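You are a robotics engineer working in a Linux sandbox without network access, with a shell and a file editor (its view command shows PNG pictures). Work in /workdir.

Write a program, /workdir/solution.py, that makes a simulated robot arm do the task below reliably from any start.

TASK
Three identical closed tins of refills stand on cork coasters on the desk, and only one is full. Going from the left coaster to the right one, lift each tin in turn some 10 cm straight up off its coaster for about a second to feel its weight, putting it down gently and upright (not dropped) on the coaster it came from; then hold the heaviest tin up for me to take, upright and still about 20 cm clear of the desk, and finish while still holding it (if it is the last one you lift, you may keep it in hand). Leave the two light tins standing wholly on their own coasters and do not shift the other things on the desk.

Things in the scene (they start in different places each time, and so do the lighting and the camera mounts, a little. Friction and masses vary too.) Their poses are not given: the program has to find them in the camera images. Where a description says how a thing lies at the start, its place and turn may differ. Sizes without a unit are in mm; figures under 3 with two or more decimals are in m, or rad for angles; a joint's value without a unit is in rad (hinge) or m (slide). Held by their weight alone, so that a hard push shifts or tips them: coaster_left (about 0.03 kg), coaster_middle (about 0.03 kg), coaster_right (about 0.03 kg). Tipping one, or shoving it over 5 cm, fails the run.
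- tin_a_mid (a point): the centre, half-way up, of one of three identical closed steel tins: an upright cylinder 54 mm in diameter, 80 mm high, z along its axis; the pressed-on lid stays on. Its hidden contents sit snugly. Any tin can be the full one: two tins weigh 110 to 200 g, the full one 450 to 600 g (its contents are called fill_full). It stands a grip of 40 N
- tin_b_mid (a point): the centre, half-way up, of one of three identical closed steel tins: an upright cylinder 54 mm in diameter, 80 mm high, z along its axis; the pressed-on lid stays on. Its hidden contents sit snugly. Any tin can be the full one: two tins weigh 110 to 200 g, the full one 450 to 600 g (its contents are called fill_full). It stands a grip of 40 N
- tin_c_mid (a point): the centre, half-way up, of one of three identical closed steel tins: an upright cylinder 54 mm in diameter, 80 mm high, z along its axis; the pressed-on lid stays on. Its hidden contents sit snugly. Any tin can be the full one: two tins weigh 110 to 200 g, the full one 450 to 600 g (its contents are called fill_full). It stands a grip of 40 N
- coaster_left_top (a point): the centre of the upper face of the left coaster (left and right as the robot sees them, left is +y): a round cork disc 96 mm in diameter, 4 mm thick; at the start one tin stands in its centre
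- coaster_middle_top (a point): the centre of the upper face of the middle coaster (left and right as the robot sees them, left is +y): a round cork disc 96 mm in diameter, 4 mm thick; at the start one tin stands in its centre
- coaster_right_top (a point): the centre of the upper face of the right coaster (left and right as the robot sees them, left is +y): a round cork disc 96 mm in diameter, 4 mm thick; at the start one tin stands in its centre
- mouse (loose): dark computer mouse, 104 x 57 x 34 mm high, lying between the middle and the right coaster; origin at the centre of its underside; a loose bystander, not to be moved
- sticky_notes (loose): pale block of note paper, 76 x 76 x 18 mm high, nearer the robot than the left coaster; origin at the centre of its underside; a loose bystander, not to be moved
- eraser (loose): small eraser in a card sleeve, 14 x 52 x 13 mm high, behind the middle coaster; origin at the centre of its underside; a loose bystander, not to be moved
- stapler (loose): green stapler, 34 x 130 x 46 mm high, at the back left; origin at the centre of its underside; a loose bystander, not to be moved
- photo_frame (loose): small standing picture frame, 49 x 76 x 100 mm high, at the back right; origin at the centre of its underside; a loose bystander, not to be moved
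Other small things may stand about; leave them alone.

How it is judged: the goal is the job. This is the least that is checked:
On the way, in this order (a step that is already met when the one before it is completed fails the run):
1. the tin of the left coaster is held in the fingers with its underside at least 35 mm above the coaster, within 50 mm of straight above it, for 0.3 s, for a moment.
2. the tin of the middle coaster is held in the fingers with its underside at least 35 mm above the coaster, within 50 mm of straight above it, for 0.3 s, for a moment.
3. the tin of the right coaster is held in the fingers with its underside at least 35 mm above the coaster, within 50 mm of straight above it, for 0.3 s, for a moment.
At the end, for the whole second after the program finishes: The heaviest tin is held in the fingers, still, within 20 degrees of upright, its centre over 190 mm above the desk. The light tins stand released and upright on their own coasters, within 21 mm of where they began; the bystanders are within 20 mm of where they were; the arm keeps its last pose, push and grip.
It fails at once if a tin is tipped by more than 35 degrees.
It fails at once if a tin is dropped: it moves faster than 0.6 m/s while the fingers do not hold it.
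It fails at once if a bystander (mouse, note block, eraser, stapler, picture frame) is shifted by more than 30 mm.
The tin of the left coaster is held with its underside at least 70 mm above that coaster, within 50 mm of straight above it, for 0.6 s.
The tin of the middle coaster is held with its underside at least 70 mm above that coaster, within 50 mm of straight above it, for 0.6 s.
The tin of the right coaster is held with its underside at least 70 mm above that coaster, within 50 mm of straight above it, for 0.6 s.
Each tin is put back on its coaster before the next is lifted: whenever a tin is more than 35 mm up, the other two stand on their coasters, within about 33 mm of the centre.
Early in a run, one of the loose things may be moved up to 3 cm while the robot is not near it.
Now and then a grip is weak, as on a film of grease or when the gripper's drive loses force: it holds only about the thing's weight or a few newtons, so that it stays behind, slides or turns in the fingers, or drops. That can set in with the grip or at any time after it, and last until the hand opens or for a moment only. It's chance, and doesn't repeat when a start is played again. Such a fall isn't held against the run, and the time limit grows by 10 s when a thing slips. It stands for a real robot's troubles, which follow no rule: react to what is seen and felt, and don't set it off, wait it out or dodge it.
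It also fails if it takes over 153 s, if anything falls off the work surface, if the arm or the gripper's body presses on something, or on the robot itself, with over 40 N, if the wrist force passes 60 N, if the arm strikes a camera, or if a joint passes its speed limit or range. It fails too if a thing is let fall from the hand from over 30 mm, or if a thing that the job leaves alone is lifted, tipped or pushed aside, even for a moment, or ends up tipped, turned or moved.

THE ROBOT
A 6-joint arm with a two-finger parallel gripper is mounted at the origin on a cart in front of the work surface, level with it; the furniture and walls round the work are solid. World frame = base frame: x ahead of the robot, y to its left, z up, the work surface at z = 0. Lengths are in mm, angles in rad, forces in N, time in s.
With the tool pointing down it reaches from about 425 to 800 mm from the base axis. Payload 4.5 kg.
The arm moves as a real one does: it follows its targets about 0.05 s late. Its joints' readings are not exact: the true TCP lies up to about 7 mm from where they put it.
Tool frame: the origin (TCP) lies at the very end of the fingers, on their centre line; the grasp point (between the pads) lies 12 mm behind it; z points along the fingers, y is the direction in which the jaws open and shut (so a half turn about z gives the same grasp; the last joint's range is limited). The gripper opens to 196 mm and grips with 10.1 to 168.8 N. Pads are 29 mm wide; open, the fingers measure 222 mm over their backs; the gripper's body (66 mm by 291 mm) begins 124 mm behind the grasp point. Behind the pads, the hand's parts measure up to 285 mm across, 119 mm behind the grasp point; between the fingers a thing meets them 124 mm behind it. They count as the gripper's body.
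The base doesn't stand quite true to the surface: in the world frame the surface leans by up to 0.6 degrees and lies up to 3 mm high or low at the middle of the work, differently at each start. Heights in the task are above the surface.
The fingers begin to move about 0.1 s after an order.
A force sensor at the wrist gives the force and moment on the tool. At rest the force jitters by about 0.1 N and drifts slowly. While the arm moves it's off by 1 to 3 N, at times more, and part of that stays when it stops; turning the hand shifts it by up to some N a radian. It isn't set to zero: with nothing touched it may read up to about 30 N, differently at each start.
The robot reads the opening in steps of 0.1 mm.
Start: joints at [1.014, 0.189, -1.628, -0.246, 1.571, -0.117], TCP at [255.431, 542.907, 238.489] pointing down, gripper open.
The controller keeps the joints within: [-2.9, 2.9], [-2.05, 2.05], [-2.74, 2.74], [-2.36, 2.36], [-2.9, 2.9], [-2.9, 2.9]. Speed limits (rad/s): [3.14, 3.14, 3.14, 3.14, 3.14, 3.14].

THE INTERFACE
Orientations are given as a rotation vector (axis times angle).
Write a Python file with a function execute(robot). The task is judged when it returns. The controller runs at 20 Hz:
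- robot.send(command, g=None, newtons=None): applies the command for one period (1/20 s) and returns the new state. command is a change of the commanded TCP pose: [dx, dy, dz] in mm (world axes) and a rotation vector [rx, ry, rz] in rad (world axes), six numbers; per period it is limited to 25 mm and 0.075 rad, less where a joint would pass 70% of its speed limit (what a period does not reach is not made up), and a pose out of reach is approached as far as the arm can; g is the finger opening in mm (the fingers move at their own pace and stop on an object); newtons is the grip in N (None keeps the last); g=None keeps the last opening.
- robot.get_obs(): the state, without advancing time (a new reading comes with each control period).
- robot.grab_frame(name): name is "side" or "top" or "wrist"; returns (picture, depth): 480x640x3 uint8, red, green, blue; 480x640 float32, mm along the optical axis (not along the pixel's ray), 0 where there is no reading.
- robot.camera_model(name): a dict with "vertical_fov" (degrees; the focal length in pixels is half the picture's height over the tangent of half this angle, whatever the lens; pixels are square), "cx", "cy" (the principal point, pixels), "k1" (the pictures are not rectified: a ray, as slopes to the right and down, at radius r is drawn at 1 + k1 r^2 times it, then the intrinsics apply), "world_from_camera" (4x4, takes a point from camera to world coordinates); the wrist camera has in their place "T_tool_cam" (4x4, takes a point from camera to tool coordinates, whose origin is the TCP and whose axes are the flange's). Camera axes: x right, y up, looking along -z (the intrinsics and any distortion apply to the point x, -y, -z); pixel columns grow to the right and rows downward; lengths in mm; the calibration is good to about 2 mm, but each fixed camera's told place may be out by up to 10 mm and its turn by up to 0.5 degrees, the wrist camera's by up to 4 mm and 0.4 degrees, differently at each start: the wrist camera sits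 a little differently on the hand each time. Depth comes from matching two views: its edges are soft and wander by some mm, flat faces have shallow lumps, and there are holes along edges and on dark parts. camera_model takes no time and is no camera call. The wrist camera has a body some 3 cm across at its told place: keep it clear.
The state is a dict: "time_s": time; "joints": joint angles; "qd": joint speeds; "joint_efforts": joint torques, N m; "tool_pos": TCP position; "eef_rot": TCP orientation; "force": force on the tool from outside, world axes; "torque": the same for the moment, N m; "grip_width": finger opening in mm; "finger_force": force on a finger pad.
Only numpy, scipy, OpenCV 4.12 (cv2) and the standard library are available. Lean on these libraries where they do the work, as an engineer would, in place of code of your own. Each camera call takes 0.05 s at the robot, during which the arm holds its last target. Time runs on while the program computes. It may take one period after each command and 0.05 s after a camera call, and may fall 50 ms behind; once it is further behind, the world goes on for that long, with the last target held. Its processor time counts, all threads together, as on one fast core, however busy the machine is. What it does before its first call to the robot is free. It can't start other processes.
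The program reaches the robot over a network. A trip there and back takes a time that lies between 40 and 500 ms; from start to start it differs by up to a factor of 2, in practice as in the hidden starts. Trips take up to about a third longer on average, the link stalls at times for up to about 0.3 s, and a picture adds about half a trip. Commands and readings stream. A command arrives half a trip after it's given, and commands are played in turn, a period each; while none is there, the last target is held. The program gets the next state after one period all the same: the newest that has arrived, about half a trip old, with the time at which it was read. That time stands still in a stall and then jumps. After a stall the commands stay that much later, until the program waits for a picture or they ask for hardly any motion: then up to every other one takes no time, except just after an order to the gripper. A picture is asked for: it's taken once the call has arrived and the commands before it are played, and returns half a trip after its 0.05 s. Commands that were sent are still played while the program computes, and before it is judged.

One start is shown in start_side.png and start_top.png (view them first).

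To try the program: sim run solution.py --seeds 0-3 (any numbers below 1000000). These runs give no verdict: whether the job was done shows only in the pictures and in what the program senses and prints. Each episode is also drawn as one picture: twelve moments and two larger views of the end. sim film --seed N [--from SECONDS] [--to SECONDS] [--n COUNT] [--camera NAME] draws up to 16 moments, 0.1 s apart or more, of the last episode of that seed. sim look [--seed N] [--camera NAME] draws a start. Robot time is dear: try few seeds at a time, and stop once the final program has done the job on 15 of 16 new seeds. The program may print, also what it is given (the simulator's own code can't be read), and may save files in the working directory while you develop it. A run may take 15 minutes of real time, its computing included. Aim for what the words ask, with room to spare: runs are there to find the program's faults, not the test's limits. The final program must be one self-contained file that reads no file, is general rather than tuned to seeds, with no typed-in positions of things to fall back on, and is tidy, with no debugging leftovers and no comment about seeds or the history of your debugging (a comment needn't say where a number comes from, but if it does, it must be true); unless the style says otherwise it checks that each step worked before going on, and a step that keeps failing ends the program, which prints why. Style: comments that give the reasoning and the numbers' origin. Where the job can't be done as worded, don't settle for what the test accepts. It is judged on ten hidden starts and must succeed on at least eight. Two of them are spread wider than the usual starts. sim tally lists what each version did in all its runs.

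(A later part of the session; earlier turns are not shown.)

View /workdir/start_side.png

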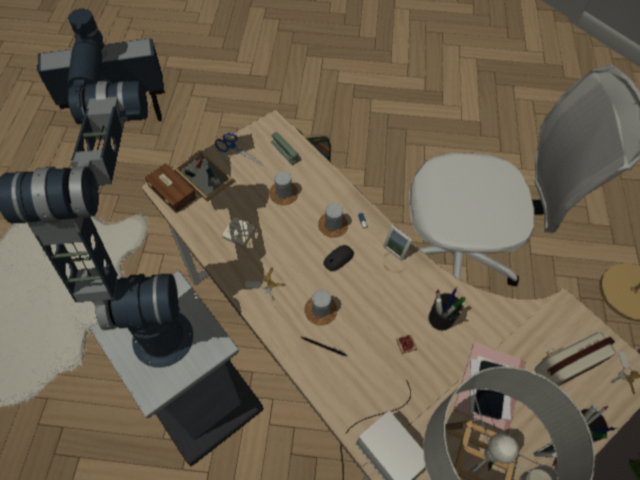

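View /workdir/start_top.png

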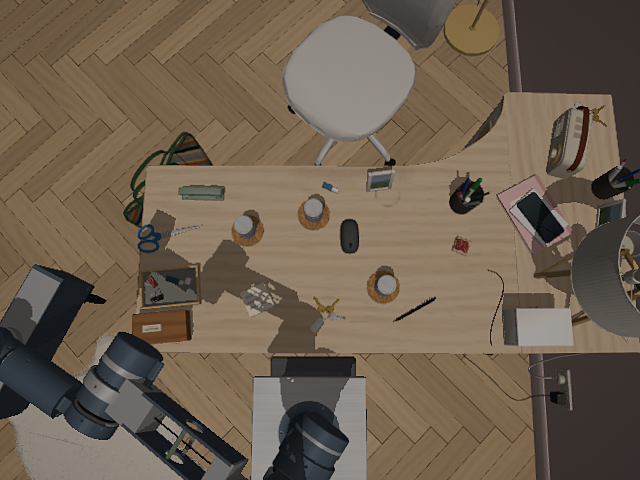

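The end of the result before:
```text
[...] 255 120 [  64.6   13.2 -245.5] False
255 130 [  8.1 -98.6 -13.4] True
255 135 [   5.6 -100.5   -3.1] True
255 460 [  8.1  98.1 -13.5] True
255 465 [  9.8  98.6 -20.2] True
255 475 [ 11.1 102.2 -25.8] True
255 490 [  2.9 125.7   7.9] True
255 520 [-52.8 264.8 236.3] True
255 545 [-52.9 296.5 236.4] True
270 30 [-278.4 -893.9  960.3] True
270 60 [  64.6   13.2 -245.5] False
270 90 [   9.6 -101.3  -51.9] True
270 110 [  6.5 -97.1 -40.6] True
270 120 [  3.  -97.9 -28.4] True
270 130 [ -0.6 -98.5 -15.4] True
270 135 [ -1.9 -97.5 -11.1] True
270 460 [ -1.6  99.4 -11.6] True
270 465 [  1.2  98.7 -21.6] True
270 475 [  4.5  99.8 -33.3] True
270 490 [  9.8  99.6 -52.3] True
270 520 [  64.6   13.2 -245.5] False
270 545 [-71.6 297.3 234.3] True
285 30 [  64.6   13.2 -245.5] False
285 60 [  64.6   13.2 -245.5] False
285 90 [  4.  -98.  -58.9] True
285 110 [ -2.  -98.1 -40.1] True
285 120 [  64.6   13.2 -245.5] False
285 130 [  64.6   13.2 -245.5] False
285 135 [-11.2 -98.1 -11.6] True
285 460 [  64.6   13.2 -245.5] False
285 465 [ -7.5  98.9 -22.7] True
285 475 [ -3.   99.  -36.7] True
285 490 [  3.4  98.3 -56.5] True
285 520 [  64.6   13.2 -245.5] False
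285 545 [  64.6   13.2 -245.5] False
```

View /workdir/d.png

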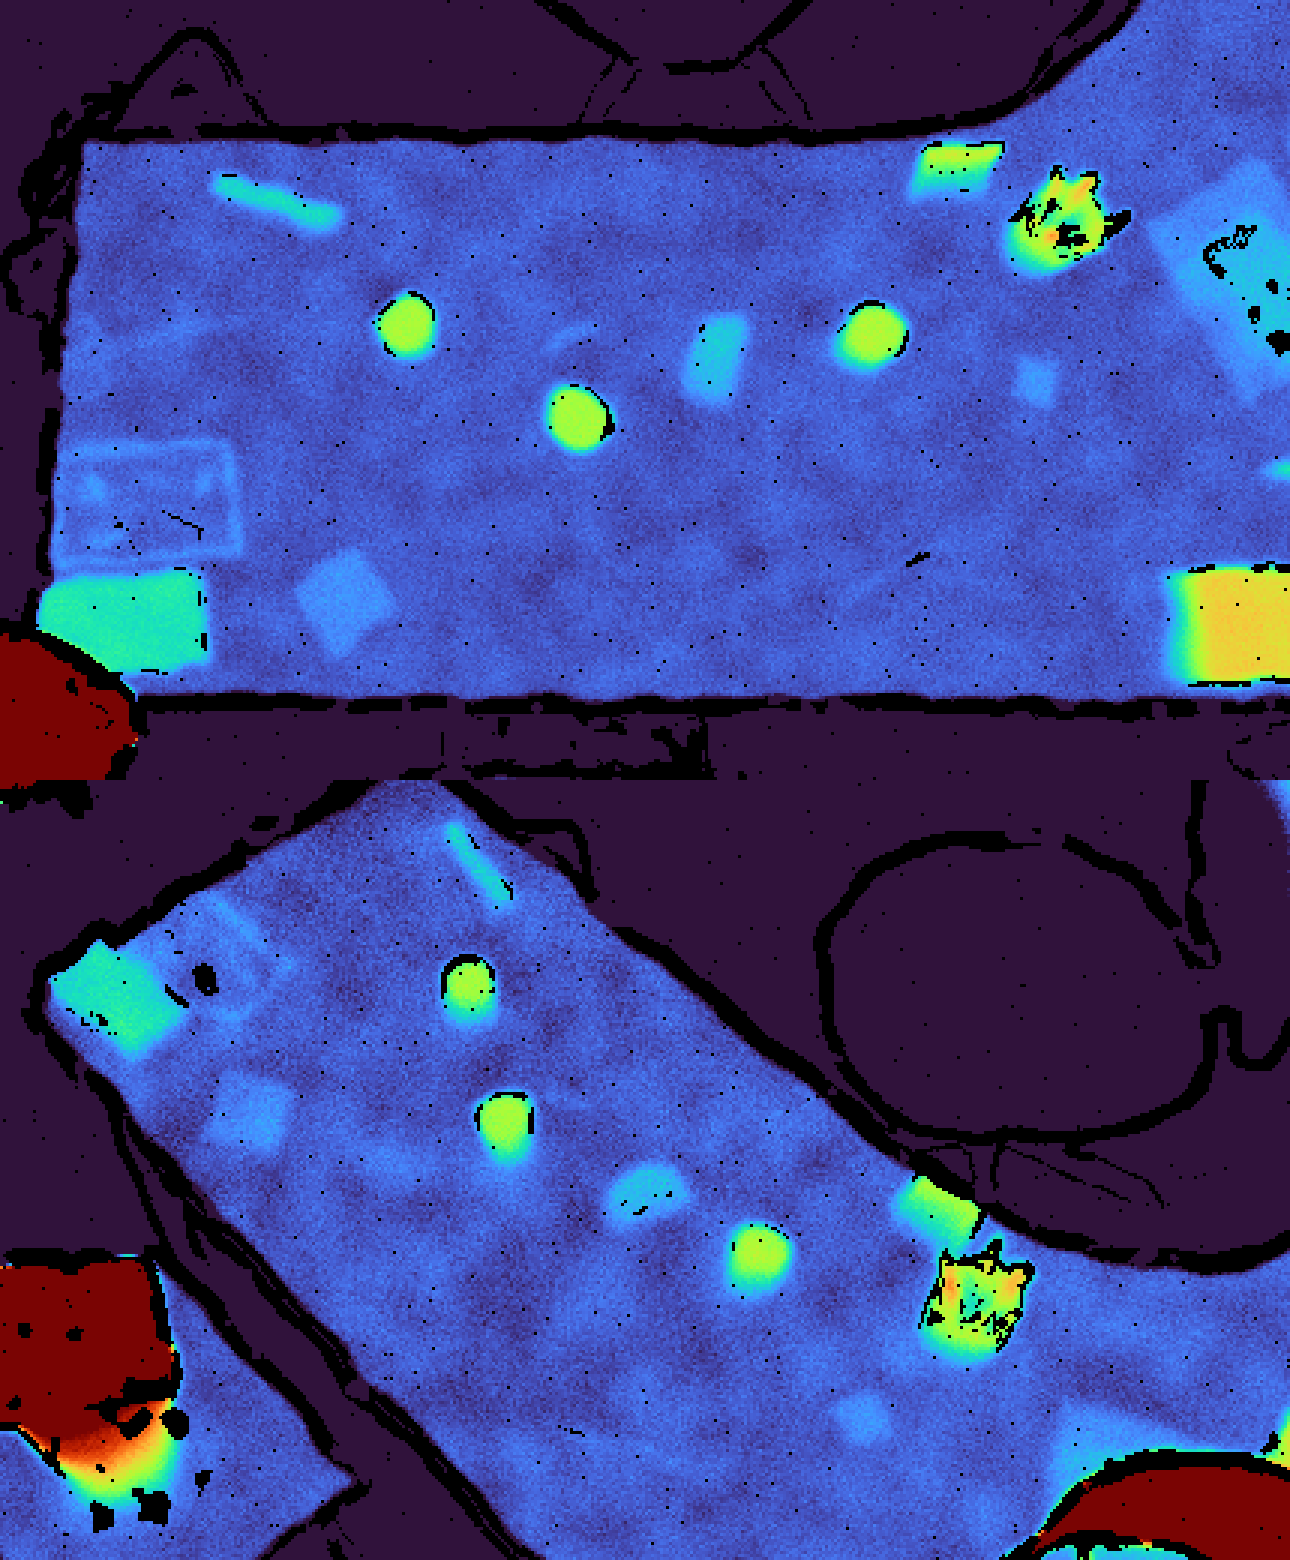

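```bash
cd /workdir; mkdir -p logs; cat > wrap.txt <<'E'


_execute = execute
def execute(robot):
    import pickle, time
    L={'s':[],'f':[],'m':{n:robot.camera_model(n) for n in('top','side','wrist')}}
    class W:
        def send(s,c,g=None,newtons=None):
            o=robot.send(c,g,newtons);L['s'].append((np.array(c),g,newtons,o));return o
        def get_obs(s): return robot.get_obs()
        def camera_model(s,n): return robot.camera_model(n)
        def grab_frame(s,n):
            r=robot.grab_frame(n);L['f'].append((n,r,robot.get_obs(),len(L['s'])));return r
    try: _execute(W())
    finally:
        n='logs/%d.pkl'%(L['m']['top']['cx']*1000);print(n)
        pickle.dump(L,open(n,'wb'))
E
cat > p2.py <<'E'
import numpy as np,cv2
from scipy.spatial.transform import Rotation as R
def cloud(z,m,T):
    f=240/np.tan(np.radians(m['vertical_fov'])/2)
    u,v=np.meshgrid((np.arange(640)-m['cx'])/f,(np.arange(480)-m['cy'])/f)
    s=1
    for _ in range(4): s=1/(1+m['k1']*(u*u+v*v)*s*s)
    return np.dstack([u*s*z,-v*s*z,-z])@T[:3,:3].T+T[:3,3]
def execute(robot):
    o=robot.get_obs();S={'p':o['tool_pos'].copy(),'r':R.from_rotvec(o['eef_rot'])}
    def wait(n,g=None,N=None):
        for i in range(n): o=robot.send(np.zeros(6),g if i==0 else None,N if i==0 else None)
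        return o
    def mv(p,yaw=None,v=150):
        p=np.array(p,float);r=S['r'] if yaw is None else R.from_euler('xz',[np.pi,yaw])
        d=np.r_[p-S['p'],(r*S['r'].inv()).as_rotvec()]
        n=int(max(np.linalg.norm(d[:3])/v,np.linalg.norm(d[3:])/.6,.6)*20)
        s=np.diff((1-np.cos(np.linspace(0,np.pi,n+1)))/2)
        for k in s: robot.send(d*k)
        S['p']=p;S['r']=r
    m=robot.camera_model('wrist')
    robot.grab_frame('top')
    wait(1,90,25)
    for x,y in((560,153),(472,0),(550,-274)):
        a=np.arctan2(y,x)
        mv([x,y,170],a,200);wait(14)
        c,z=robot.grab_frame('wrist');o=robot.get_obs()
        T=np.eye(4);T[:3,:3]=R.from_rotvec(o['eef_rot']).as_matrix();T[:3,3]=o['tool_pos']
        P=cloud(z,m,T@m['T_tool_cam']);k=(z>0)&(np.hypot(P[...,0]-x,P[...,1]-y)<50)&(abs(P[...,2]-84)<14)
        top=np.median(P[k][:,2]);k&=abs(P[...,2]-top)<4;x,y,_=P[k].mean(0);print(x,y,top,o['tool_pos']-S['p'])
        mv([x,y,top+25]);wait(14);robot.grab_frame('wrist')
        zg=top-44
        mv([x,y,zg],v=80);wait(24);robot.grab_frame('wrist')
        wait(40,40,25);robot.grab_frame('wrist')
        mv([x,y,zg+10],v=15);wait(24)
        mv([x,y,zg+100],v=70);wait(34);robot.grab_frame('wrist')
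        mv([x,y,zg+10],v=70);wait(24)
        mv([x,y,zg-1],v=8);wait(20)
        wait(36,90)
        mv([x,y,170],v=100);wait(24)
E
cat p2.py wrap.txt > dev.py; sim run dev.py --seeds 0
```

```text
seed 0: ran (80.44 s)
  peaks (forces smoothed over 0.04 s; joint_speed as a share of its limit): {'wrist_N': 9.56, 'joint_speed': 0.22}
  printed:
    556.3111627108832 150.75770437525014 82.72097640639811 [0.22012311 0.28116299 0.47534782]
    472.70115548689915 -3.870993161759909 82.64871321233133 [0.23285761 0.40154977 0.54095253]
    550.8696655461088 -276.20393059014134 80.2012863505943 [0.23682181 0.32765911 0.53880326]
    logs/323741.pkl
seed 0 drawn, picture: /workdir/pics/film_2_0.png
1 run
```

```bash
cd /workdir; cat > plot.py <<'E'
import cv2,numpy as np,pickle,sys
L=pickle.load(open(sys.argv[1],'rb'))
O=[s[3] for s in L['s']]
if len(sys.argv)>2: O=[o for o in O if float(sys.argv[2])<=o['time_s']<=float(sys.argv[3])]
g=lambda k:np.array([o[k] for o in O])
t=g('time_s');F=g('force');E=g('joint_efforts')
rows=[('z',g('tool_pos')[:,2]),('w',np.minimum(g('grip_width'),100)),('ff',g('finger_force')),('Fz',F[:,2]),('Fx',F[:,0]),('Fy',F[:,1]),('e3',E[:,3])]
im=np.full((170*len(rows),1500,3),255,'uint8')
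for i,(n,y) in enumerate(rows):
    lo,hi=y.min(),y.max()+1e-6
    cv2.polylines(im,[np.c_[(t-t[0])/(t[-1]-t[0])*1499,170*i+165-(y-lo)/(hi-lo)*150].astype('int32')],False,(200,0,0))
    cv2.putText(im,'%s %.2f..%.2f  t %.1f..%.1f'%(n,lo,hi,t[0],t[-1]),(5,170*i+13),0,.5,(0,0,200));im[170*i]=0
cv2.imwrite('d.png',im)
fr=[f[1][0][:310,120:520,::-1].copy() for f in L['f'] if f[0]=='wrist' and t[0]<=f[2]['time_s']<=t[-1]+1]
while len(fr)%4: fr.append(fr[0]*0)
cv2.imwrite('m.png',np.vstack([np.hstack(fr[i:i+4]) for i in range(0,len(fr),4)]))
E
python3 plot.py logs/323741.pkl
```

View /workdir/d.png

View /workdir/m.png

View /workdir/pics/film_2_0.png

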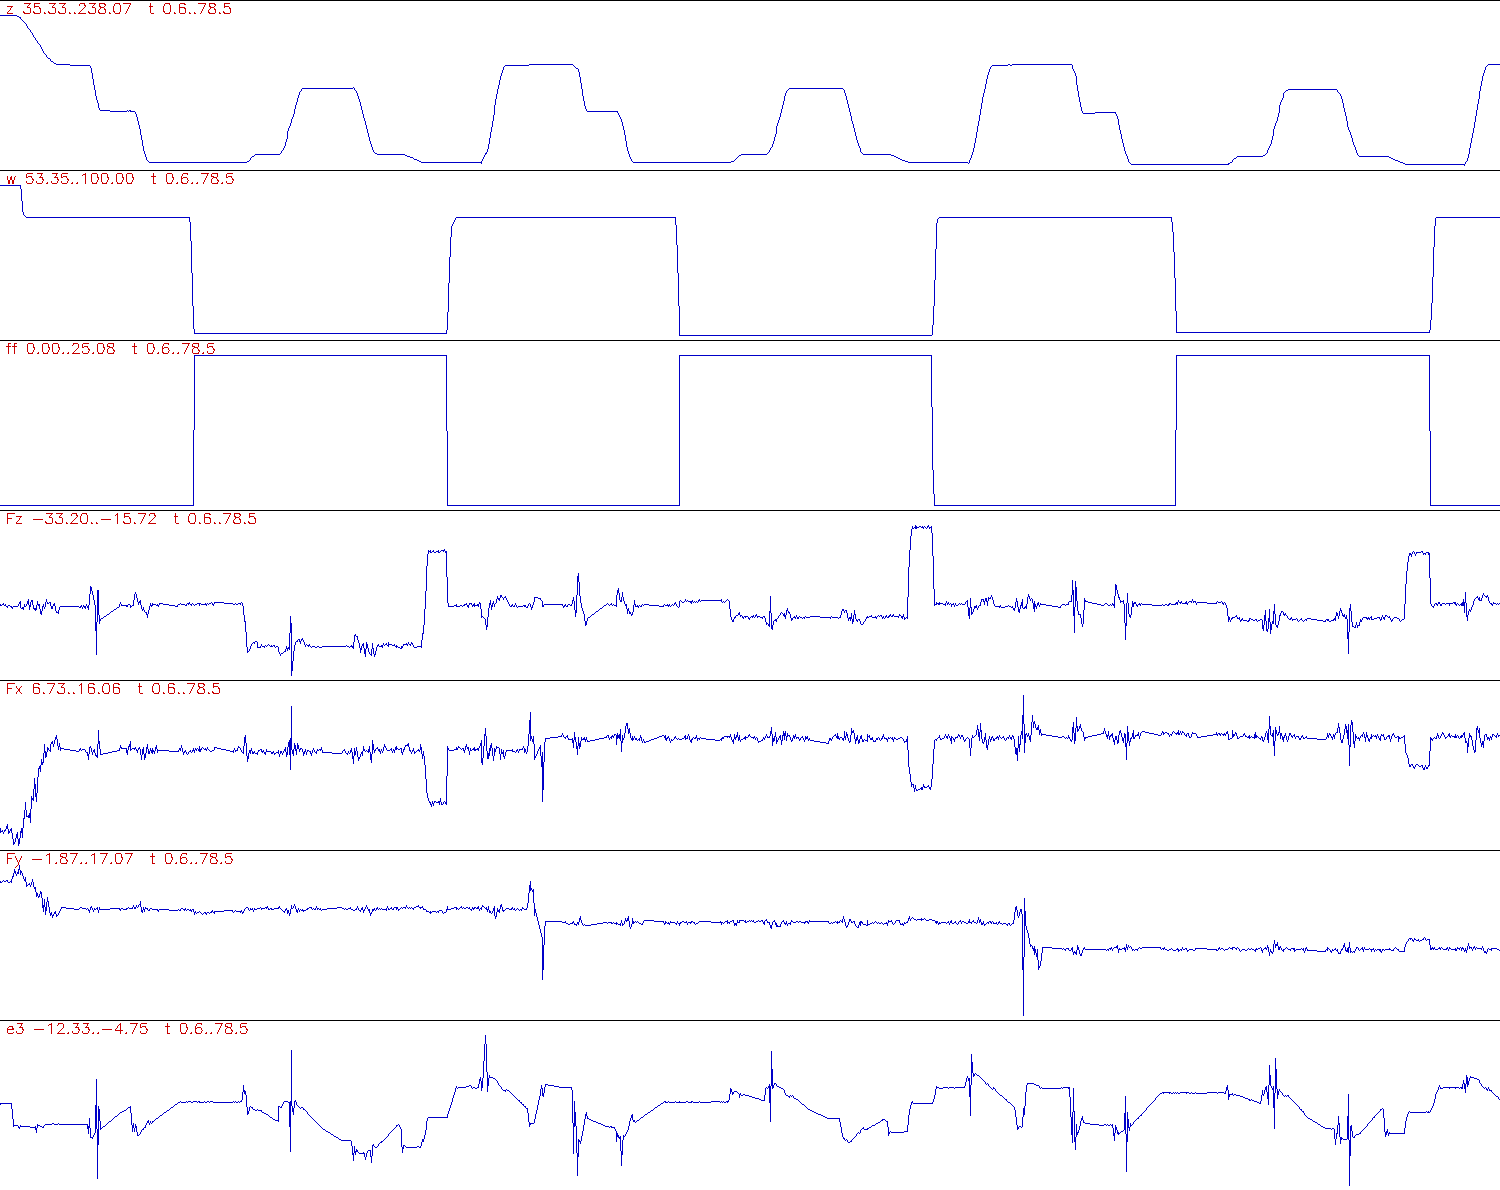

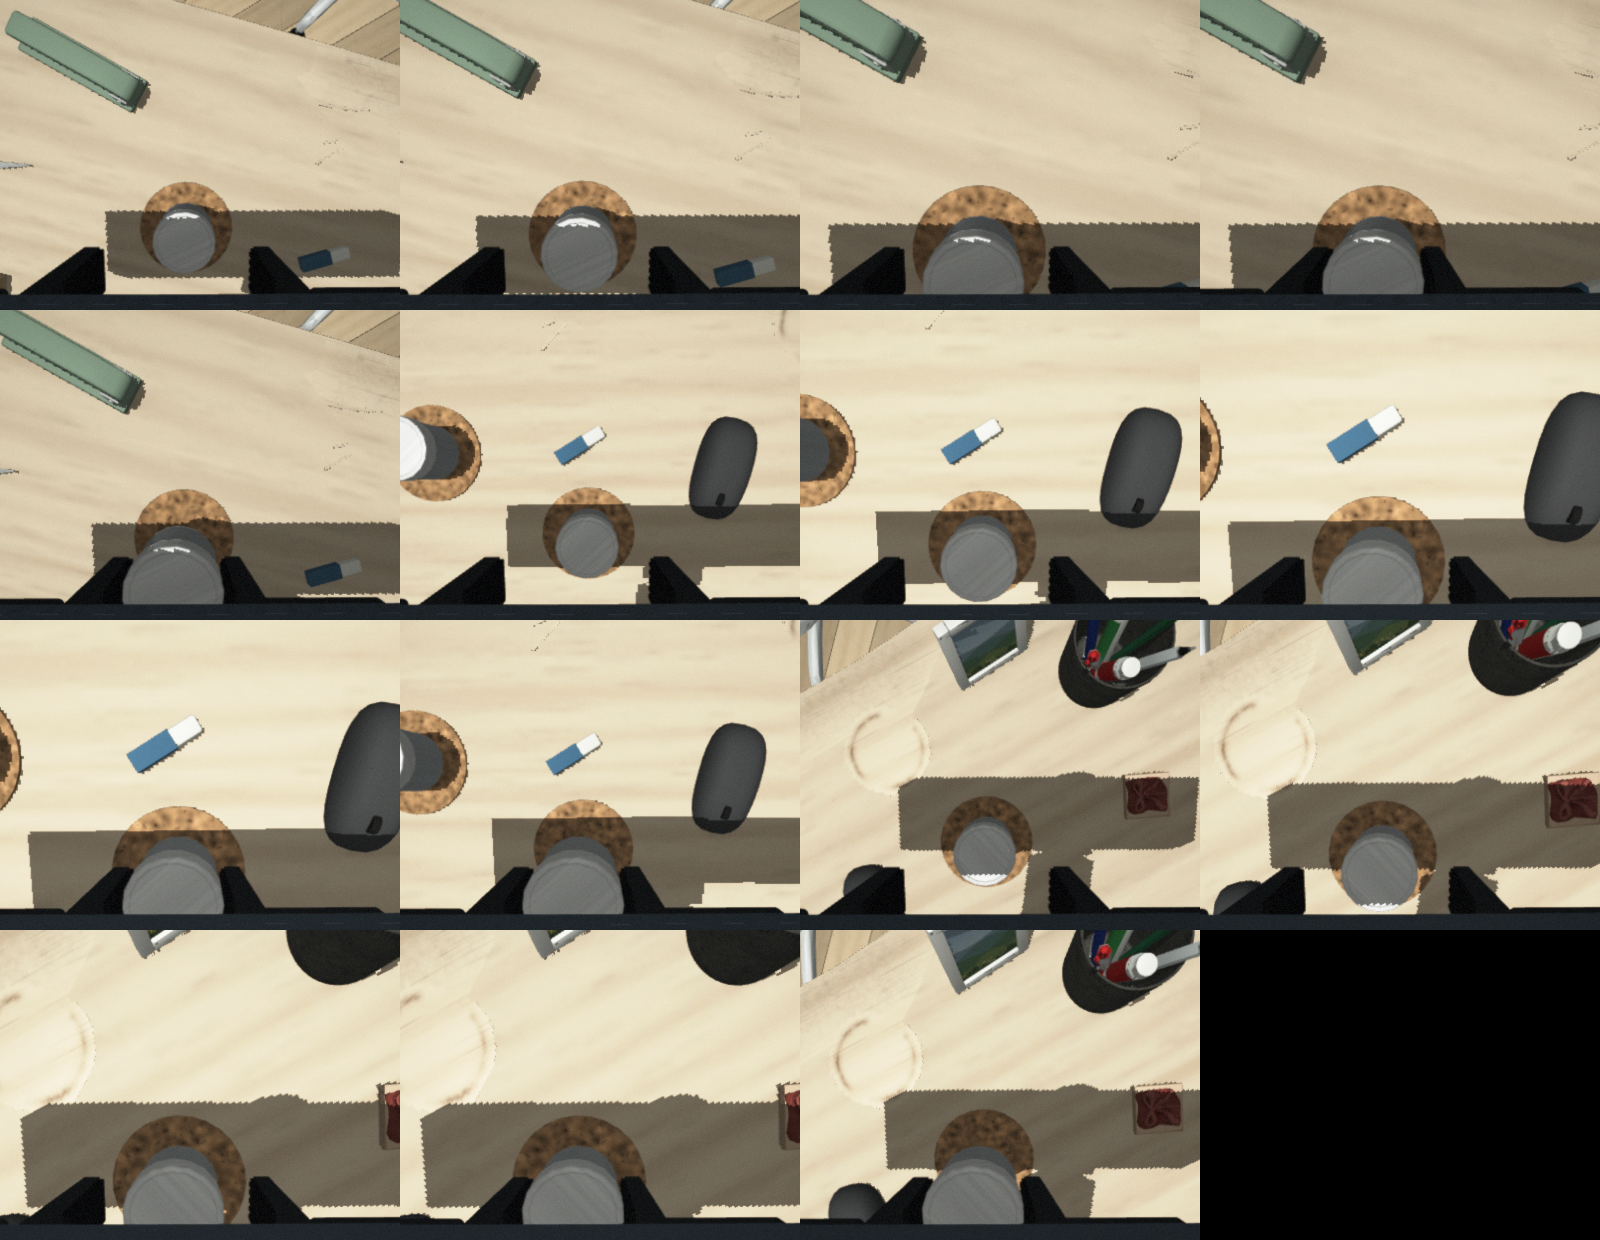

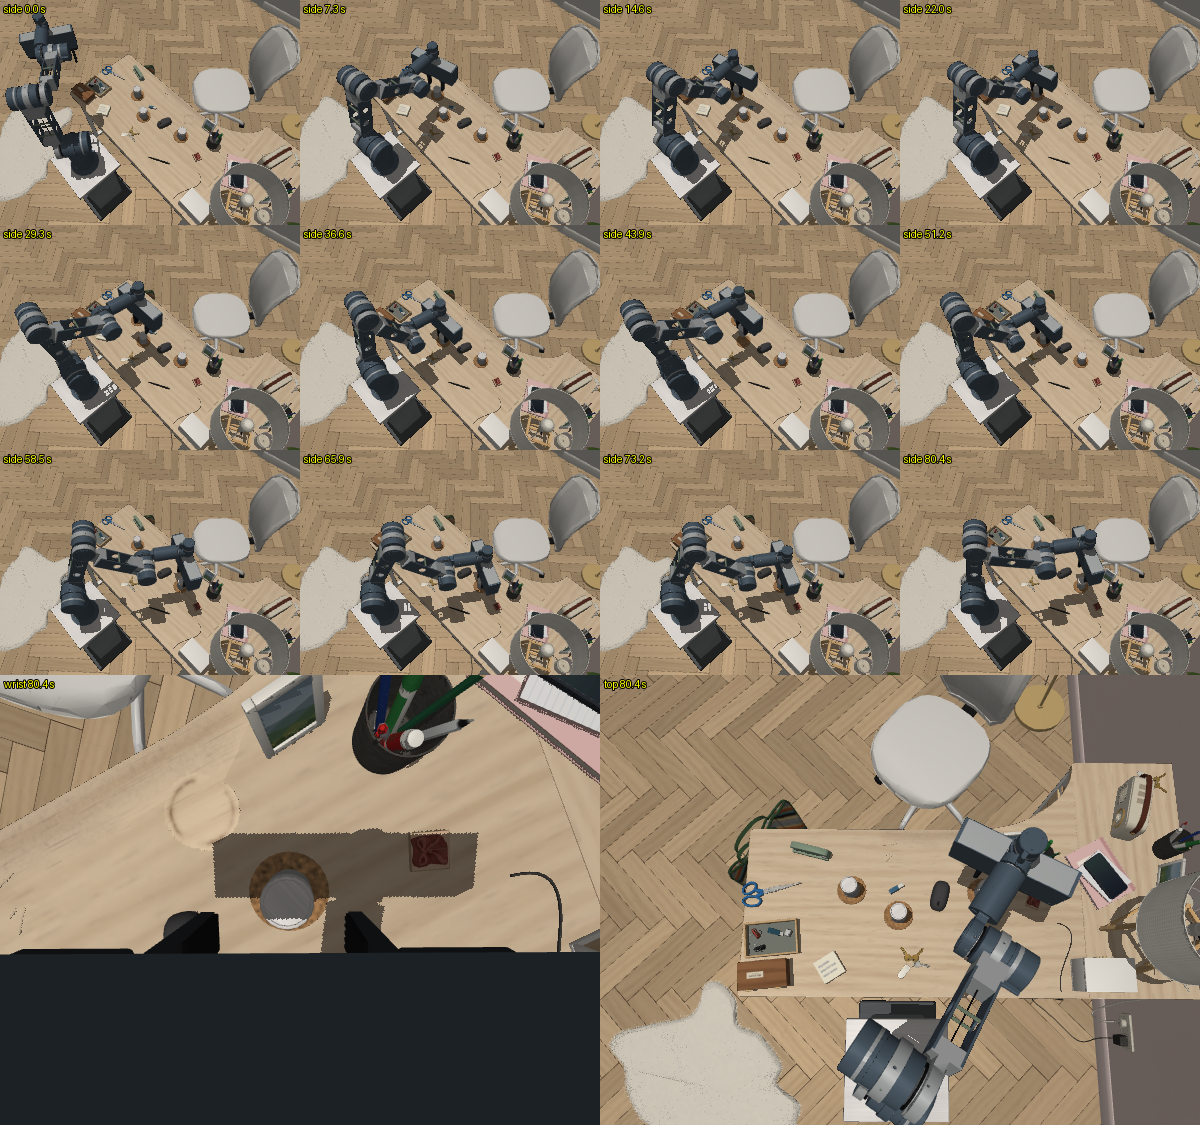

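```bash
cd /workdir; cat > solution.py <<'E'
"""Weigh three tins from left to right, then hold up the heaviest.

The top camera finds the tins and what stands around them. The wrist camera
places each grasp, watches the tin in the fingers and checks each set-down.
A weight is the change in vertical wrist force between two standstills with the
hand turned the same way, so that the sensor's offset cancels.
Units are mm, rad, N and s.
"""
from dataclasses import dataclass

import cv2
import numpy as np
from scipy.spatial.transform import Rotation

# Sizes given in the task.
PERIOD = 0.05
TIN_DIAMETER = 54.0
COASTER_RADIUS = 48.0
COASTER_THICKNESS = 4.0
LID_HEIGHT = 80.0 + COASTER_THICKNESS
LIFT = 100.0
OFFER_LIFT = 200.0 - COASTER_THICKNESS
REACH = (425.0, 800.0)

# Fingertips this far below the lid put the grasp point 12 mm above the tin's
# middle, so that it hangs upright, and stay 10 mm higher than the mouse.
GRIP_DEPTH = 40.0
OPEN = TIN_DIAMETER + 30.0   # 15 mm a side, over twice the wrist camera's error
SHUT = TIN_DIAMETER - 14.0   # an empty hand reads clearly narrower than a tin
GRIP = 25.0                  # a tin stands 40 N; 600 g needs a friction of only 0.12
TRAVEL_Z = 155.0             # fingertips well above the tins and the 100 mm frame
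FREE_SPEED = 160.0           # mean speeds; the peak of a move is 1.57 times its mean
TIN_SPEED = 65.0
TURN_SPEED = 0.6             # peaks at 0.047 rad a period, of the 0.075 allowed

# Pressing a tin on its coaster was measured at 6 to 9 N/mm. With the command at
# most 5 mm ahead of the newest reading, an unforeseen contact stays under the
# 60 N wrist limit however late the network reports it.
LEAD = 5.0
CREEP_SPEED = 12.0
TOUCH = 4.0                  # above the 1 to 3 N the sensor is off while moving
BUMP = 20.0                  # a collision, not the jolt of a stalling link

MAX_SLIDE = 10.0             # a tin that slid less was still lifted some 10 cm
MAX_TILT = np.radians(10)    # half of what the final hold allows
MAX_OFF_CENTRE = 9.0         # a tin overhangs its coaster from 48 - 27 = 21 mm
MIN_WEIGHT_GAP = 1.2         # half the least true gap, 450 g - 200 g = 2.45 N
TRIES = 4


class Failure(Exception):
    """A step cannot be done; the text says why."""


@dataclass
class Tin:
    name: str
    xy: np.ndarray               # where it was last seen or put
    first_lid: np.ndarray = None  # lid centre at the first close look
    home: np.ndarray = None      # where it is to stand
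    yaw: float = None
    weight: float = None


@dataclass
class Grasp:
    tare: float                  # vertical force with the hand still empty
    floor: float                 # TCP height at which the tin stands on its coaster
    slide: float = 0.0           # how far the tin was seen to sink in the fingers


# ------------------------------------------------------------------ seeing

class Camera:
    """A lens model, with each pixel's ray worked out once."""

    def __init__(self, model):
        self.model = model
        self.focal = 240.0 / np.tan(np.radians(model["vertical_fov"]) / 2)
        u, v = np.meshgrid(np.float32((np.arange(640) - model["cx"]) / self.focal),
                           np.float32((np.arange(480) - model["cy"]) / self.focal))
        scale = 1.0
        for _ in range(4):       # the distortion is weak, so this converges at once
            scale = 1 / (1 + model["k1"] * (u * u + v * v) * scale ** 2)
        self.rays = np.dstack([u * scale, -v * scale, -np.ones_like(u)])


class View:
    """One picture with a 3D point per pixel (NaN where depth has a hole)."""

    def __init__(self, camera, frame, pose):
        picture, depth = frame
        self.camera, self.pose = camera, pose
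        depth = np.where(depth > 0, depth, np.nan)
        self.points = cv2.transform(camera.rays * depth[..., None], pose[:3])
        # Cork is redder than desk and steel; a colour ratio ignores shadows.
        self.redness = np.log((picture[..., 0] + np.float32(4)) / (picture[..., 2] + np.float32(4)))

    def pixels(self, points):
        """Rows and columns at which points are drawn, clipped to the picture."""
        model = self.camera.model
        local = (points - self.pose[:3, 3]) @ self.pose[:3, :3]
        u, v = -local[..., 0] / local[..., 2], local[..., 1] / local[..., 2]
        gain = self.camera.focal * (1 + model["k1"] * (u * u + v * v))
        return (np.clip(np.rint(model["cy"] + gain * v), 0, 479).astype(int),
                np.clip(np.rint(model["cx"] + gain * u), 0, 639).astype(int))


def fit_plane(points):
    """(a, b, c) of z = a x + b y + c, with outliers trimmed."""
    design = np.c_[points[:, :2], np.ones(len(points))]
    error = np.abs(points[:, 2] - np.median(points[:, 2]))
    for _ in range(5):
        keep = error <= 3 * np.median(error)
        plane = np.linalg.lstsq(design[keep], points[keep, 2], rcond=None)[0]
        error = np.abs(points[:, 2] - design @ plane)
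    return plane


class DeskView(View):
    """A view in world axes. Heights count from the desk as this view sees it,
    which takes out the desk's lean and most of the camera's error."""

    def __init__(self, camera, frame, pose):
        super().__init__(camera, frame, pose)
        self.nearby = np.hypot(self.points[..., 0], self.points[..., 1]) < REACH[1] + 200
        level = self.points[self.nearby & (np.abs(self.points[..., 2]) < 35)]
        if len(level) < 2000:
            raise Failure("the desk is not in the picture")
        self.desk = fit_plane(level[::len(level) // 2000])
        self.height = self.points[..., 2] - self.desk_z(self.points[..., :2])

    def desk_z(self, xy):
        return xy @ self.desk[:2] + self.desk[2]

    def obstacles(self, below):
        """(x, y, height) of what stands on the desk, thinned to a 5 mm grid."""
        mask = self.nearby & (self.height > 25) & (self.height < below)
        cells = np.rint(np.c_[self.points[mask][:, :2], self.height[mask]] / 5)
        return 5 * np.unique(cells, axis=0)

    def lids(self, tolerance):
        """Centres of round patches as high and as wide as a lid, within tolerance."""
        mask = self.nearby & (np.abs(self.height - LID_HEIGHT) < 20)
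        count, labels, stats, _ = cv2.connectedComponentsWithStats(mask.astype(np.uint8))
        found = []
        for label in range(1, count):
            if stats[label, cv2.CC_STAT_AREA] < 80:   # a lid is some 250 px from the top
                continue
            patch = self.points[labels == label]
            top = np.median(patch[:, 2])
            # The outline, unlike the mean, is not biased by holes or the side wall.
            hull = cv2.convexHull(np.float32(patch[patch[:, 2] > top - 8, :2]))
            sides = np.array(cv2.minAreaRect(hull)[1])
            if np.abs(sides - TIN_DIAMETER).max() < tolerance:
                m = cv2.moments(hull)
                found.append(np.array([m["m10"] / m["m00"], m["m01"] / m["m00"], top]))
        return found

    def coaster(self, near, search):
        """Centre and colour contrast of the best coaster rim within `search` of `near`."""
        steps = np.arange(-search, search + 1, 1.5)
        centres = near + np.dstack(np.meshgrid(steps, steps)).reshape(-1, 2)
        angles = np.linspace(0, 2 * np.pi, 40, endpoint=False)
        circle = np.c_[np.cos(angles), np.sin(angles)]
        rings = []
        for radius in (COASTER_RADIUS - 3, COASTER_RADIUS + 3):
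            xy = centres[:, None] + radius * circle
            rings.append(self.pixels(np.dstack([xy, self.desk_z(xy) + COASTER_THICKNESS])))
        inner, outer = rings
        # Parts of the rim behind a tin or a finger get no vote; the cap keeps a
        # short, vivid edge from outvoting a whole rim.
        visible = (self.height[inner] < 20) & (self.height[outer] < 20)
        contrast = np.clip(self.redness[inner] - self.redness[outer], -0.5, 0.5)
        score = (contrast * visible).mean(axis=1)
        best = score >= score.max() - 0.1 * abs(score.max())
        return centres[best].mean(axis=0), score.max()


def finger_midline(view, width):
    """Tool y at which the wrist camera sees the middle of the open jaws.

    That is truly 0, so this is the camera's error in the one direction in which
    an error makes the closing fingers shove a tin."""
    x, y, z = np.moveaxis(view.points, 2, 0)
    pads = (np.abs(x) < 10) & (z > -60) & (z < -10)
    faces = [y[pads & (np.abs(y - side * width / 2) < 9)] for side in (-1, 1)]
    if min(map(len, faces)) < 50:    # dark fingers may give no depth: trust the model
        return 0.0
    return (np.median(faces[0]) + np.median(faces[1])) / 2


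def lid_in_hand(view):
    """(slide, tilt) of the held tin from a view in tool axes; None if no lid is there."""
    x, y, z = np.moveaxis(view.points, 2, 0)
    # The gripper's body hides the half with x < 0; 22 mm keeps off the soft rim.
    lid = view.points[(x > 0) & (np.hypot(x, y) < 22) & (z > -GRIP_DEPTH - 20) & (z < 10)]
    if len(lid) < 300:
        return None
    a, b, c = fit_plane(lid)
    return c + GRIP_DEPTH, np.arctan(np.hypot(a, b))


def clearance(xy, yaw, obstacles):
    """Least horizontal gap between the hand, grasping at xy, and things tall enough to meet it."""
    offset = obstacles[:, :2] - xy
    other = np.linalg.norm(offset, axis=1) > COASTER_RADIUS + 4
    c, s = np.cos(yaw), np.sin(yaw)
    local = np.abs(offset @ np.array([[c, -s], [s, c]]))
    gap = 50.0   # enough for a thing moved by 30 mm and the top camera's error
    # Half sizes of the open fingers and of the body. The body stays 175 mm up, but
    # depth misses thin tips such as pens, so all that overtops a tin counts.
    for half_size, height in (((14.5, OPEN / 2 + 13), 25), ((33, 146), LID_HEIGHT + 20)):
        outside = np.maximum(local[other & (obstacles[:, 2] > height)] - half_size, 0)
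        gap = np.linalg.norm(outside, axis=1).min(initial=gap)
    return gap


def best_yaw(xy, obstacles):
    """The hand's turn with the most room; among equals, the least turn of the last joint."""
    radial = np.arctan2(xy[1], xy[0])
    close = obstacles[np.linalg.norm(obstacles[:, :2] - xy, axis=1) < 200]
    turns = np.radians(np.arange(-90, 91, 10))
    return radial + max(turns, key=lambda turn: clearance(xy, radial + turn, close) - 8 * abs(turn))


# ------------------------------------------------------------------ moving

class Arm:
    """Keeps the commanded pose and waits on readings, never on an assumed delay."""

    def __init__(self, robot):
        self.robot = robot
        self.state = robot.get_obs()
        self.adopt_reading()

    def adopt_reading(self):
        self.position = np.array(self.state["tool_pos"])
        self.rotation = Rotation.from_rotvec(self.state["eef_rot"])

    def pose(self):
        pose = np.eye(4)
        pose[:3, :3] = Rotation.from_rotvec(self.state["eef_rot"]).as_matrix()
        pose[:3, 3] = self.state["tool_pos"]
        return pose

    def step(self, shift=(0, 0, 0), turn=(0, 0, 0), opening=None):
        self.state = self.robot.send(np.r_[shift, turn].astype(float), opening, GRIP)
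        self.position = self.position + shift
        self.rotation = Rotation.from_rotvec(turn) * self.rotation

    def picture(self, name):
        frame = self.robot.grab_frame(name)
        self.state = self.robot.get_obs()
        return frame

    def wait_until(self, condition):
        """Hold until condition() is true; 2 s is twice the slowest trip with a stall."""
        for _ in range(round(2.0 / PERIOD)):
            if condition():
                return True
            self.step()
        return False

    def arrived(self):
        turn = self.rotation * Rotation.from_rotvec(self.state["eef_rot"]).inv()
        return (np.linalg.norm(self.state["tool_pos"] - self.position) < 2.5
                and turn.magnitude() < 0.02 and np.abs(self.state["qd"]).max() < 0.015)

    def glide(self, xy, z, speed, yaw=None, stop=lambda: False):
        """Send a straight move with a smooth start and end; False if stop() cut it short."""
        shift, turn = np.r_[xy, z] - self.position, np.zeros(3)
        if yaw is not None:
            turn = (Rotation.from_euler("xz", [np.pi, yaw]) * self.rotation.inv()).as_rotvec()
            # Always turn through "straight ahead", away from the last joint's limits.
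            heading = self.rotation.apply([1, 0, 0])
            turn[2] = yaw - np.arctan2(heading[1], heading[0])
        duration = max(np.linalg.norm(shift) / speed, np.linalg.norm(turn) / TURN_SPEED, 0.4)
        phase = np.linspace(0, np.pi, int(duration / PERIOD) + 2)
        for share in np.diff(-np.cos(phase) / 2):
            if stop():
                return False
            self.step(share * shift, share * turn)
        return True

    def move(self, xy, z, speed, yaw=None):
        """Glide and come to rest there. The controller does not make up what a
        period missed, so a move that falls short is sent again from the reading."""
        for _ in range(TRIES):
            self.glide(xy, z, speed, yaw)
            if self.wait_until(self.arrived):
                return
            self.adopt_reading()
        raise Failure(f"the arm does not reach {np.round(np.r_[xy, z])}")

    def vertical_force(self, seconds):
        """Median over a standstill, timed by the robot's own clock."""
        start, readings = self.state["time_s"], {}
        while self.state["time_s"] < start + seconds:
            self.step()
            readings[self.state["time_s"]] = self.state["force"][2]
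        return np.median(list(readings.values()))

    def fingers(self, opening):
        """Ramp the jaws at 50 mm/s, so that they nudge a tin instead of striking it."""
        start = self.state["grip_width"]
        for width in np.linspace(start, opening, int(abs(opening - start) / 2.5) + 2)[1:]:
            self.step(opening=width)

    def release(self):
        self.step(opening=OPEN)
        if not self.wait_until(lambda: self.state["grip_width"] > OPEN - 10):
            raise Failure("the fingers do not open")

    def has_tin(self):
        return abs(self.state["grip_width"] - TIN_DIAMETER) < 4

    def grips_firmly(self):
        return self.has_tin() and self.state["finger_force"] > 0.7 * GRIP


# ------------------------------------------------------------------ the job

class Job:
    def __init__(self, robot):
        self.top = Camera(robot.camera_model("top"))
        self.wrist = Camera(robot.camera_model("wrist"))
        self.mount = np.array(self.wrist.model["T_tool_cam"])
        self.arm = Arm(robot)
        self.tins = []
        self.obstacles = None

    def survey(self):
        """Find the tins, left first, while the arm is still out of the top camera's way."""
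        for _ in range(TRIES):
            view = DeskView(self.top, self.arm.picture("top"), self.top.model["world_from_camera"])
            lids = [lid[:2] for lid in view.lids(tolerance=18)
                    if REACH[0] - 60 < np.hypot(*lid[:2]) < REACH[1] + 60]
            # The cork ring tells a tin from other things of its size.
            ranked = sorted(((view.coaster(xy, 15)[1], xy) for xy in lids), key=lambda c: -c[0])
            places = [xy for contrast, xy in ranked[:3] if contrast > 0.05]
            if len(places) == 3:
                places.sort(key=lambda xy: -xy[1])
                self.tins = [Tin(*pair) for pair in zip(("left", "middle", "right"), places)]
                self.obstacles = view.obstacles(below=300)
                return
        raise Failure(f"the top camera shows {len(places)} tins on coasters, not 3")

    def hand_view(self):
        return View(self.wrist, self.arm.picture("wrist"), self.mount)

    def look(self, tin):
        """Hover over the tin; return its lid centre and the view it was found in."""
        arm = self.arm
        # Stand back a little, as the gripper's body hides what lies behind the
        # fingers. The higher views find a tin that has bounced aside.
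        for z, back in ((TRAVEL_Z, 15), (TRAVEL_Z + 50, 50), (TRAVEL_Z + 130, 100)):
            xy = tin.xy - back * np.array([np.cos(tin.yaw), np.sin(tin.yaw)])
            xy *= np.clip(np.hypot(*xy), *REACH) / np.hypot(*xy)
            arm.move(xy, z, FREE_SPEED, tin.yaw)
            view = DeskView(self.wrist, arm.picture("wrist"), arm.pose() @ self.mount)
            lids = [lid for lid in view.lids(tolerance=9)
                    if np.linalg.norm(lid[:2] - tin.xy) < 45 + back
                    and all(np.linalg.norm(lid[:2] - other.xy) > 40
                            for other in self.tins if other is not tin)]
            if lids:
                break
        else:
            raise Failure(f"the {tin.name} tin is not standing on or near its coaster")
        lid = min(lids, key=lambda lid: np.linalg.norm(lid[:2] - tin.xy))
        tin.xy = lid[:2]
        if tin.first_lid is None:
            tin.first_lid, tin.home = lid, lid[:2]
        # A falling tin may nudge its coaster. Half-way between the tin's start and the
        # coaster's centre leaves the most room for "where it began" and "wholly on".
        centre, contrast = view.coaster(tin.first_lid[:2], 33)
        if contrast > 0.1:
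            tin.home = (tin.first_lid[:2] + centre) / 2
        return lid, view

    def aim(self, tin):
        """Choose the hand's turn and return the lid centre as seen with that turn."""
        if tin.yaw is None:
            tin.yaw = best_yaw(tin.xy, self.obstacles)
        lid, view = self.look(tin)
        # Something may have been moved since the survey. The height cut leaves out the hand.
        obstacles = np.vstack([self.obstacles, view.obstacles(below=TRAVEL_Z - 25)])
        yaw = best_yaw(tin.xy, obstacles)
        if clearance(tin.xy, tin.yaw, obstacles) < min(12, clearance(tin.xy, yaw, obstacles) - 3):
            tin.yaw = yaw
            lid, _ = self.look(tin)
        return lid

    def withdraw(self):
        self.arm.release()
        self.arm.glide(self.arm.position[:2], max(TRAVEL_Z, self.arm.position[2]), FREE_SPEED)

    def pick(self, tin):
        """Close the fingers on the standing tin."""
        arm = self.arm
        for _ in range(TRIES):
            lid = self.aim(tin)
            free = arm.state["force"][2]

            def bumped():
                return arm.state["force"][2] - free > BUMP

            arm.glide(tin.xy, lid[2] + 25, FREE_SPEED / 2)
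            if arm.glide(tin.xy, lid[2] - GRIP_DEPTH, TIN_SPEED, stop=bumped):
                arm.wait_until(lambda: arm.arrived() or bumped())
            if arm.arrived() and not bumped():
                tare = arm.vertical_force(0.4)
                arm.fingers(SHUT)
                if arm.wait_until(arm.grips_firmly):
                    return Grasp(tare, floor=tin.first_lid[2] - GRIP_DEPTH)
            print(f"{tin.name} tin: no firm grip, trying again")
            self.withdraw()
        raise Failure(f"no firm grip on the {tin.name} tin in {TRIES} tries")

    def lift(self, tin, grasp, height):
        """Straight up; a tin that stood off centre is then brought over its place."""
        arm = self.arm
        arm.move(tin.xy, grasp.floor + height, TIN_SPEED)
        if arm.has_tin() and np.linalg.norm(tin.xy - tin.home) > 3:
            tin.xy = tin.home
            arm.move(tin.xy, grasp.floor + height, TIN_SPEED)

    def hangs_well(self, tin, grasp, max_slide):
        """Check by sight and by feel that the tin still sits in the fingers as it was taken."""
        seen = lid_in_hand(self.hand_view()) if self.arm.has_tin() else None
        if seen is None or not self.arm.has_tin():
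            print(f"{tin.name} tin: slipped out of the grip")
            return False
        grasp.slide, tilt = seen
        if grasp.slide < max_slide and tilt < MAX_TILT and self.arm.grips_firmly():
            return True
        print(f"{tin.name} tin: poor hold (slid {grasp.slide:.0f} mm, tilted {np.degrees(tilt):.0f} deg,"
              f" grip {self.arm.state['finger_force']:.0f} N)")
        return False

    def lower(self, grasp):
        """Lower the tin until the coaster carries it, or until it has left the fingers."""
        arm = self.arm
        xy = arm.position[:2]

        def pressing():
            return arm.state["force"][2] - grasp.tare > TOUCH

        def creep(z):
            # Four times the steps of a free run leave room for waiting on the readings.
            for _ in range(40 + 4 * int(abs(arm.position[2] - z) / (CREEP_SPEED * PERIOD))):
                if arm.position[2] < z + 0.01 or pressing() or not arm.has_tin():
                    return
                limit = max(z, arm.state["tool_pos"][2] - LEAD)
                arm.step((0, 0, np.clip(limit - arm.position[2], -CREEP_SPEED * PERIOD, 0)))

        # Nothing can touch while the fingertips are above a standing tin's lid. Below
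        # that, a tin that slid meets the coaster early, and one that fell meets the tips.
        clear = grasp.floor + GRIP_DEPTH + 6
        if arm.position[2] > clear:
            arm.glide(xy, clear, TIN_SPEED, stop=lambda: not arm.has_tin())
        # The slide is only seen to about 2 mm: take off that much, then feel for the rest.
        z = grasp.floor + max(grasp.slide - 2, 0) - 0.5
        while arm.has_tin():
            creep(z)
            if pressing() or not arm.has_tin():
                # Take back what was commanded beyond the reading that told of it.
                arm.step((0, 0, np.clip(arm.state["tool_pos"][2] - arm.position[2] - 1, 0, LEAD)))
            arm.wait_until(lambda: arm.arrived() or not arm.has_tin())
            # Half of the lightest tin's 1.1 N divides hanging from standing. A tin
            # cannot climb in the fingers, so 3 mm under the floor it stands anyway.
            if (not arm.has_tin() or arm.vertical_force(0.25) - grasp.tare > -0.5
                    or z < grasp.floor - 3):
                return
            z -= 1.0

    def put_down(self, tin, grasp):
        held = self.arm.has_tin()
        self.lower(grasp)
        if held and not self.arm.has_tin():
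            print(f"{tin.name} tin: slipped out on the way down")
        self.withdraw()

    def check_home(self, tin):
        """See that the released tin stands on its place; if it does not, move it there."""
        for _ in range(TRIES):
            self.look(tin)
            error = np.linalg.norm(tin.xy - tin.home)
            print(f"{tin.name} tin: stands {error:.0f} mm from its place")
            if error < MAX_OFF_CENTRE:
                return
            grasp = self.pick(tin)
            self.lift(tin, grasp, 15)    # just clear of the coaster's rim
            self.put_down(tin, grasp)
        raise Failure(f"the {tin.name} tin keeps ending up off its coaster's centre")

    def weigh(self, tin):
        """Lift the tin and feel its weight for a second; it is still held on return."""
        for _ in range(TRIES):
            grasp = self.pick(tin)
            self.lift(tin, grasp, LIFT)
            # With the picture that follows, the tin hangs still for a second or a little more.
            weight = grasp.tare - self.arm.vertical_force(0.7)
            if self.hangs_well(tin, grasp, MAX_SLIDE):
                tin.weight = weight
                print(f"{tin.name} tin: weighs {weight:.2f} N")
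                return grasp
            self.put_down(tin, grasp)
        raise Failure(f"the {tin.name} tin slipped in each of {TRIES} lifts")

    def clearly_heaviest(self):
        second, first = sorted(self.tins, key=lambda tin: tin.weight)[-2:]
        return first if first.weight - second.weight > MIN_WEIGHT_GAP else None

    def find_heaviest(self):
        """Return the heaviest tin, with its grasp if it came last and is still in hand."""
        for _ in range(2):
            for tin in self.tins:
                grasp = self.weigh(tin)
                if tin is self.tins[-1] and tin is self.clearly_heaviest():
                    return tin, grasp
                self.put_down(tin, grasp)
                self.check_home(tin)
            if self.clearly_heaviest():
                return self.clearly_heaviest(), None
        raise Failure("no tin is clearly the heaviest after two rounds of weighing")

    def offer(self, tin, grasp):
        """Hold the tin up. This grip has to last, so half the usual slide means a new one."""
        for _ in range(TRIES):
            grasp = grasp or self.pick(tin)
            self.lift(tin, grasp, OFFER_LIFT)
            if self.hangs_well(tin, grasp, MAX_SLIDE / 2):
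                print(f"holding up the {tin.name} tin, the heaviest")
                return
            self.put_down(tin, grasp)
            grasp = None
        raise Failure(f"the {tin.name} tin slipped in each of {TRIES} tries to hold it up")

    def run(self):
        self.survey()
        self.mount[1, 3] -= finger_midline(self.hand_view(), self.arm.state["grip_width"])
        self.arm.step(opening=OPEN)
        self.offer(*self.find_heaviest())


def execute(robot):
    try:
        Job(robot).run()
    except Failure as failure:
        print(f"stopped: {failure}")
E
cat > off.py <<'E'
import pickle,sys,time,numpy as np
from solution import *
np.set_printoptions(precision=1,suppress=True)
for fn in sys.argv[1:]:
  L=pickle.load(open(fn,'rb'));C={n:Camera(m) for n,m in L['m'].items()};print(fn)
  for n,fr,o,i in L['f']:
    t=time.process_time()
    if n=='top':
        v=DeskView(C[n],fr,L['m'][n]['world_from_camera']);ob=v.obstacles(300)
        for l in v.lids(18): 
            c,s=v.coaster(l[:2],15);y=best_yaw(l[:2],ob);print(' top',l,c-l[:2],round(s,2),'tol',min(k for k in range(1,19) if any((q==l).all() for q in v.lids(k))),'yaw',round(y,2),round(clearance(l[:2],y,ob)))
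        continue
    M=L['m'][n]['T_tool_cam']
    if o['grip_width']>150: print(' mid',finger_midline(View(C[n],fr,M),o['grip_width']))
    elif o['grip_width']<60:
        r=lid_in_hand(View(C[n],fr,M));print(' %.0f hand'%o['time_s'],r and np.array([r[0],np.degrees(r[1])]))
    else:
        T=np.eye(4);T[:3,:3]=Rotation.from_rotvec(o['eef_rot']).as_matrix();T[:3,3]=o['tool_pos']
        v=DeskView(C[n],fr,T@M)
        for l in v.lids(9):
            if np.linalg.norm(l[:2]-T[:2,3])<70:
                c,s=v.coaster(l[:2],33);dt=time.process_time()-t;print(' %.0f'%o['time_s'],l,'h %.1f'%(l[2]-v.desk_z(l[:2])),c-l[:2],round(s,2),'tol',min(k for k in range(1,10) if any((q==l).all() for q in v.lids(k))),'cpu %.2f'%dt)
E
python3 off.py logs/323741.pkl
```

```text
logs/323741.pkl
 top [566.4 154.5  90.2] [ 0.8 -3. ] 0.38 tol 12 yaw 0.27 50
 top [ 558.1 -276.9   88.9] [ 0.8 -0.8] 0.37 tol 12 yaw -0.46 50
 top [478.8  -3.9  89.9] [3.8 1.5] 0.47 tol 13 yaw -0.01 50
 5 [554.8 150.4  82.7] h 82.9 [-1.5  0.4] 0.3 tol 3 cpu 0.03
 7 [554.9 150.6  82.9] h 83.0 [-0.8  0. ] 0.29 tol 2 cpu 0.02
 13 hand [-3.9  0.8]
 18 hand [-3.9  0.8]
 30 [471.3  -3.7  82.6] h 82.9 [-1.5  0.4] 0.3 tol 3 cpu 0.03
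 32 [471.2  -3.6  82.9] h 82.9 [-0.8  1. ] 0.28 tol 2 cpu 0.02
 38 hand [-3.8  0.9]
 44 hand [-3.8  0.7]
 56 [ 549.7 -275.5   80.2] h 83.0 [-1.2  1.2] 0.31 tol 3 cpu 0.02
 58 [ 549.8 -275.6   80.6] h 82.9 [-0.8  0.8] 0.27 tol 2 cpu 0.02
 64 hand [-3.9  1.1]
 69 hand [-3.9  1.2]
```

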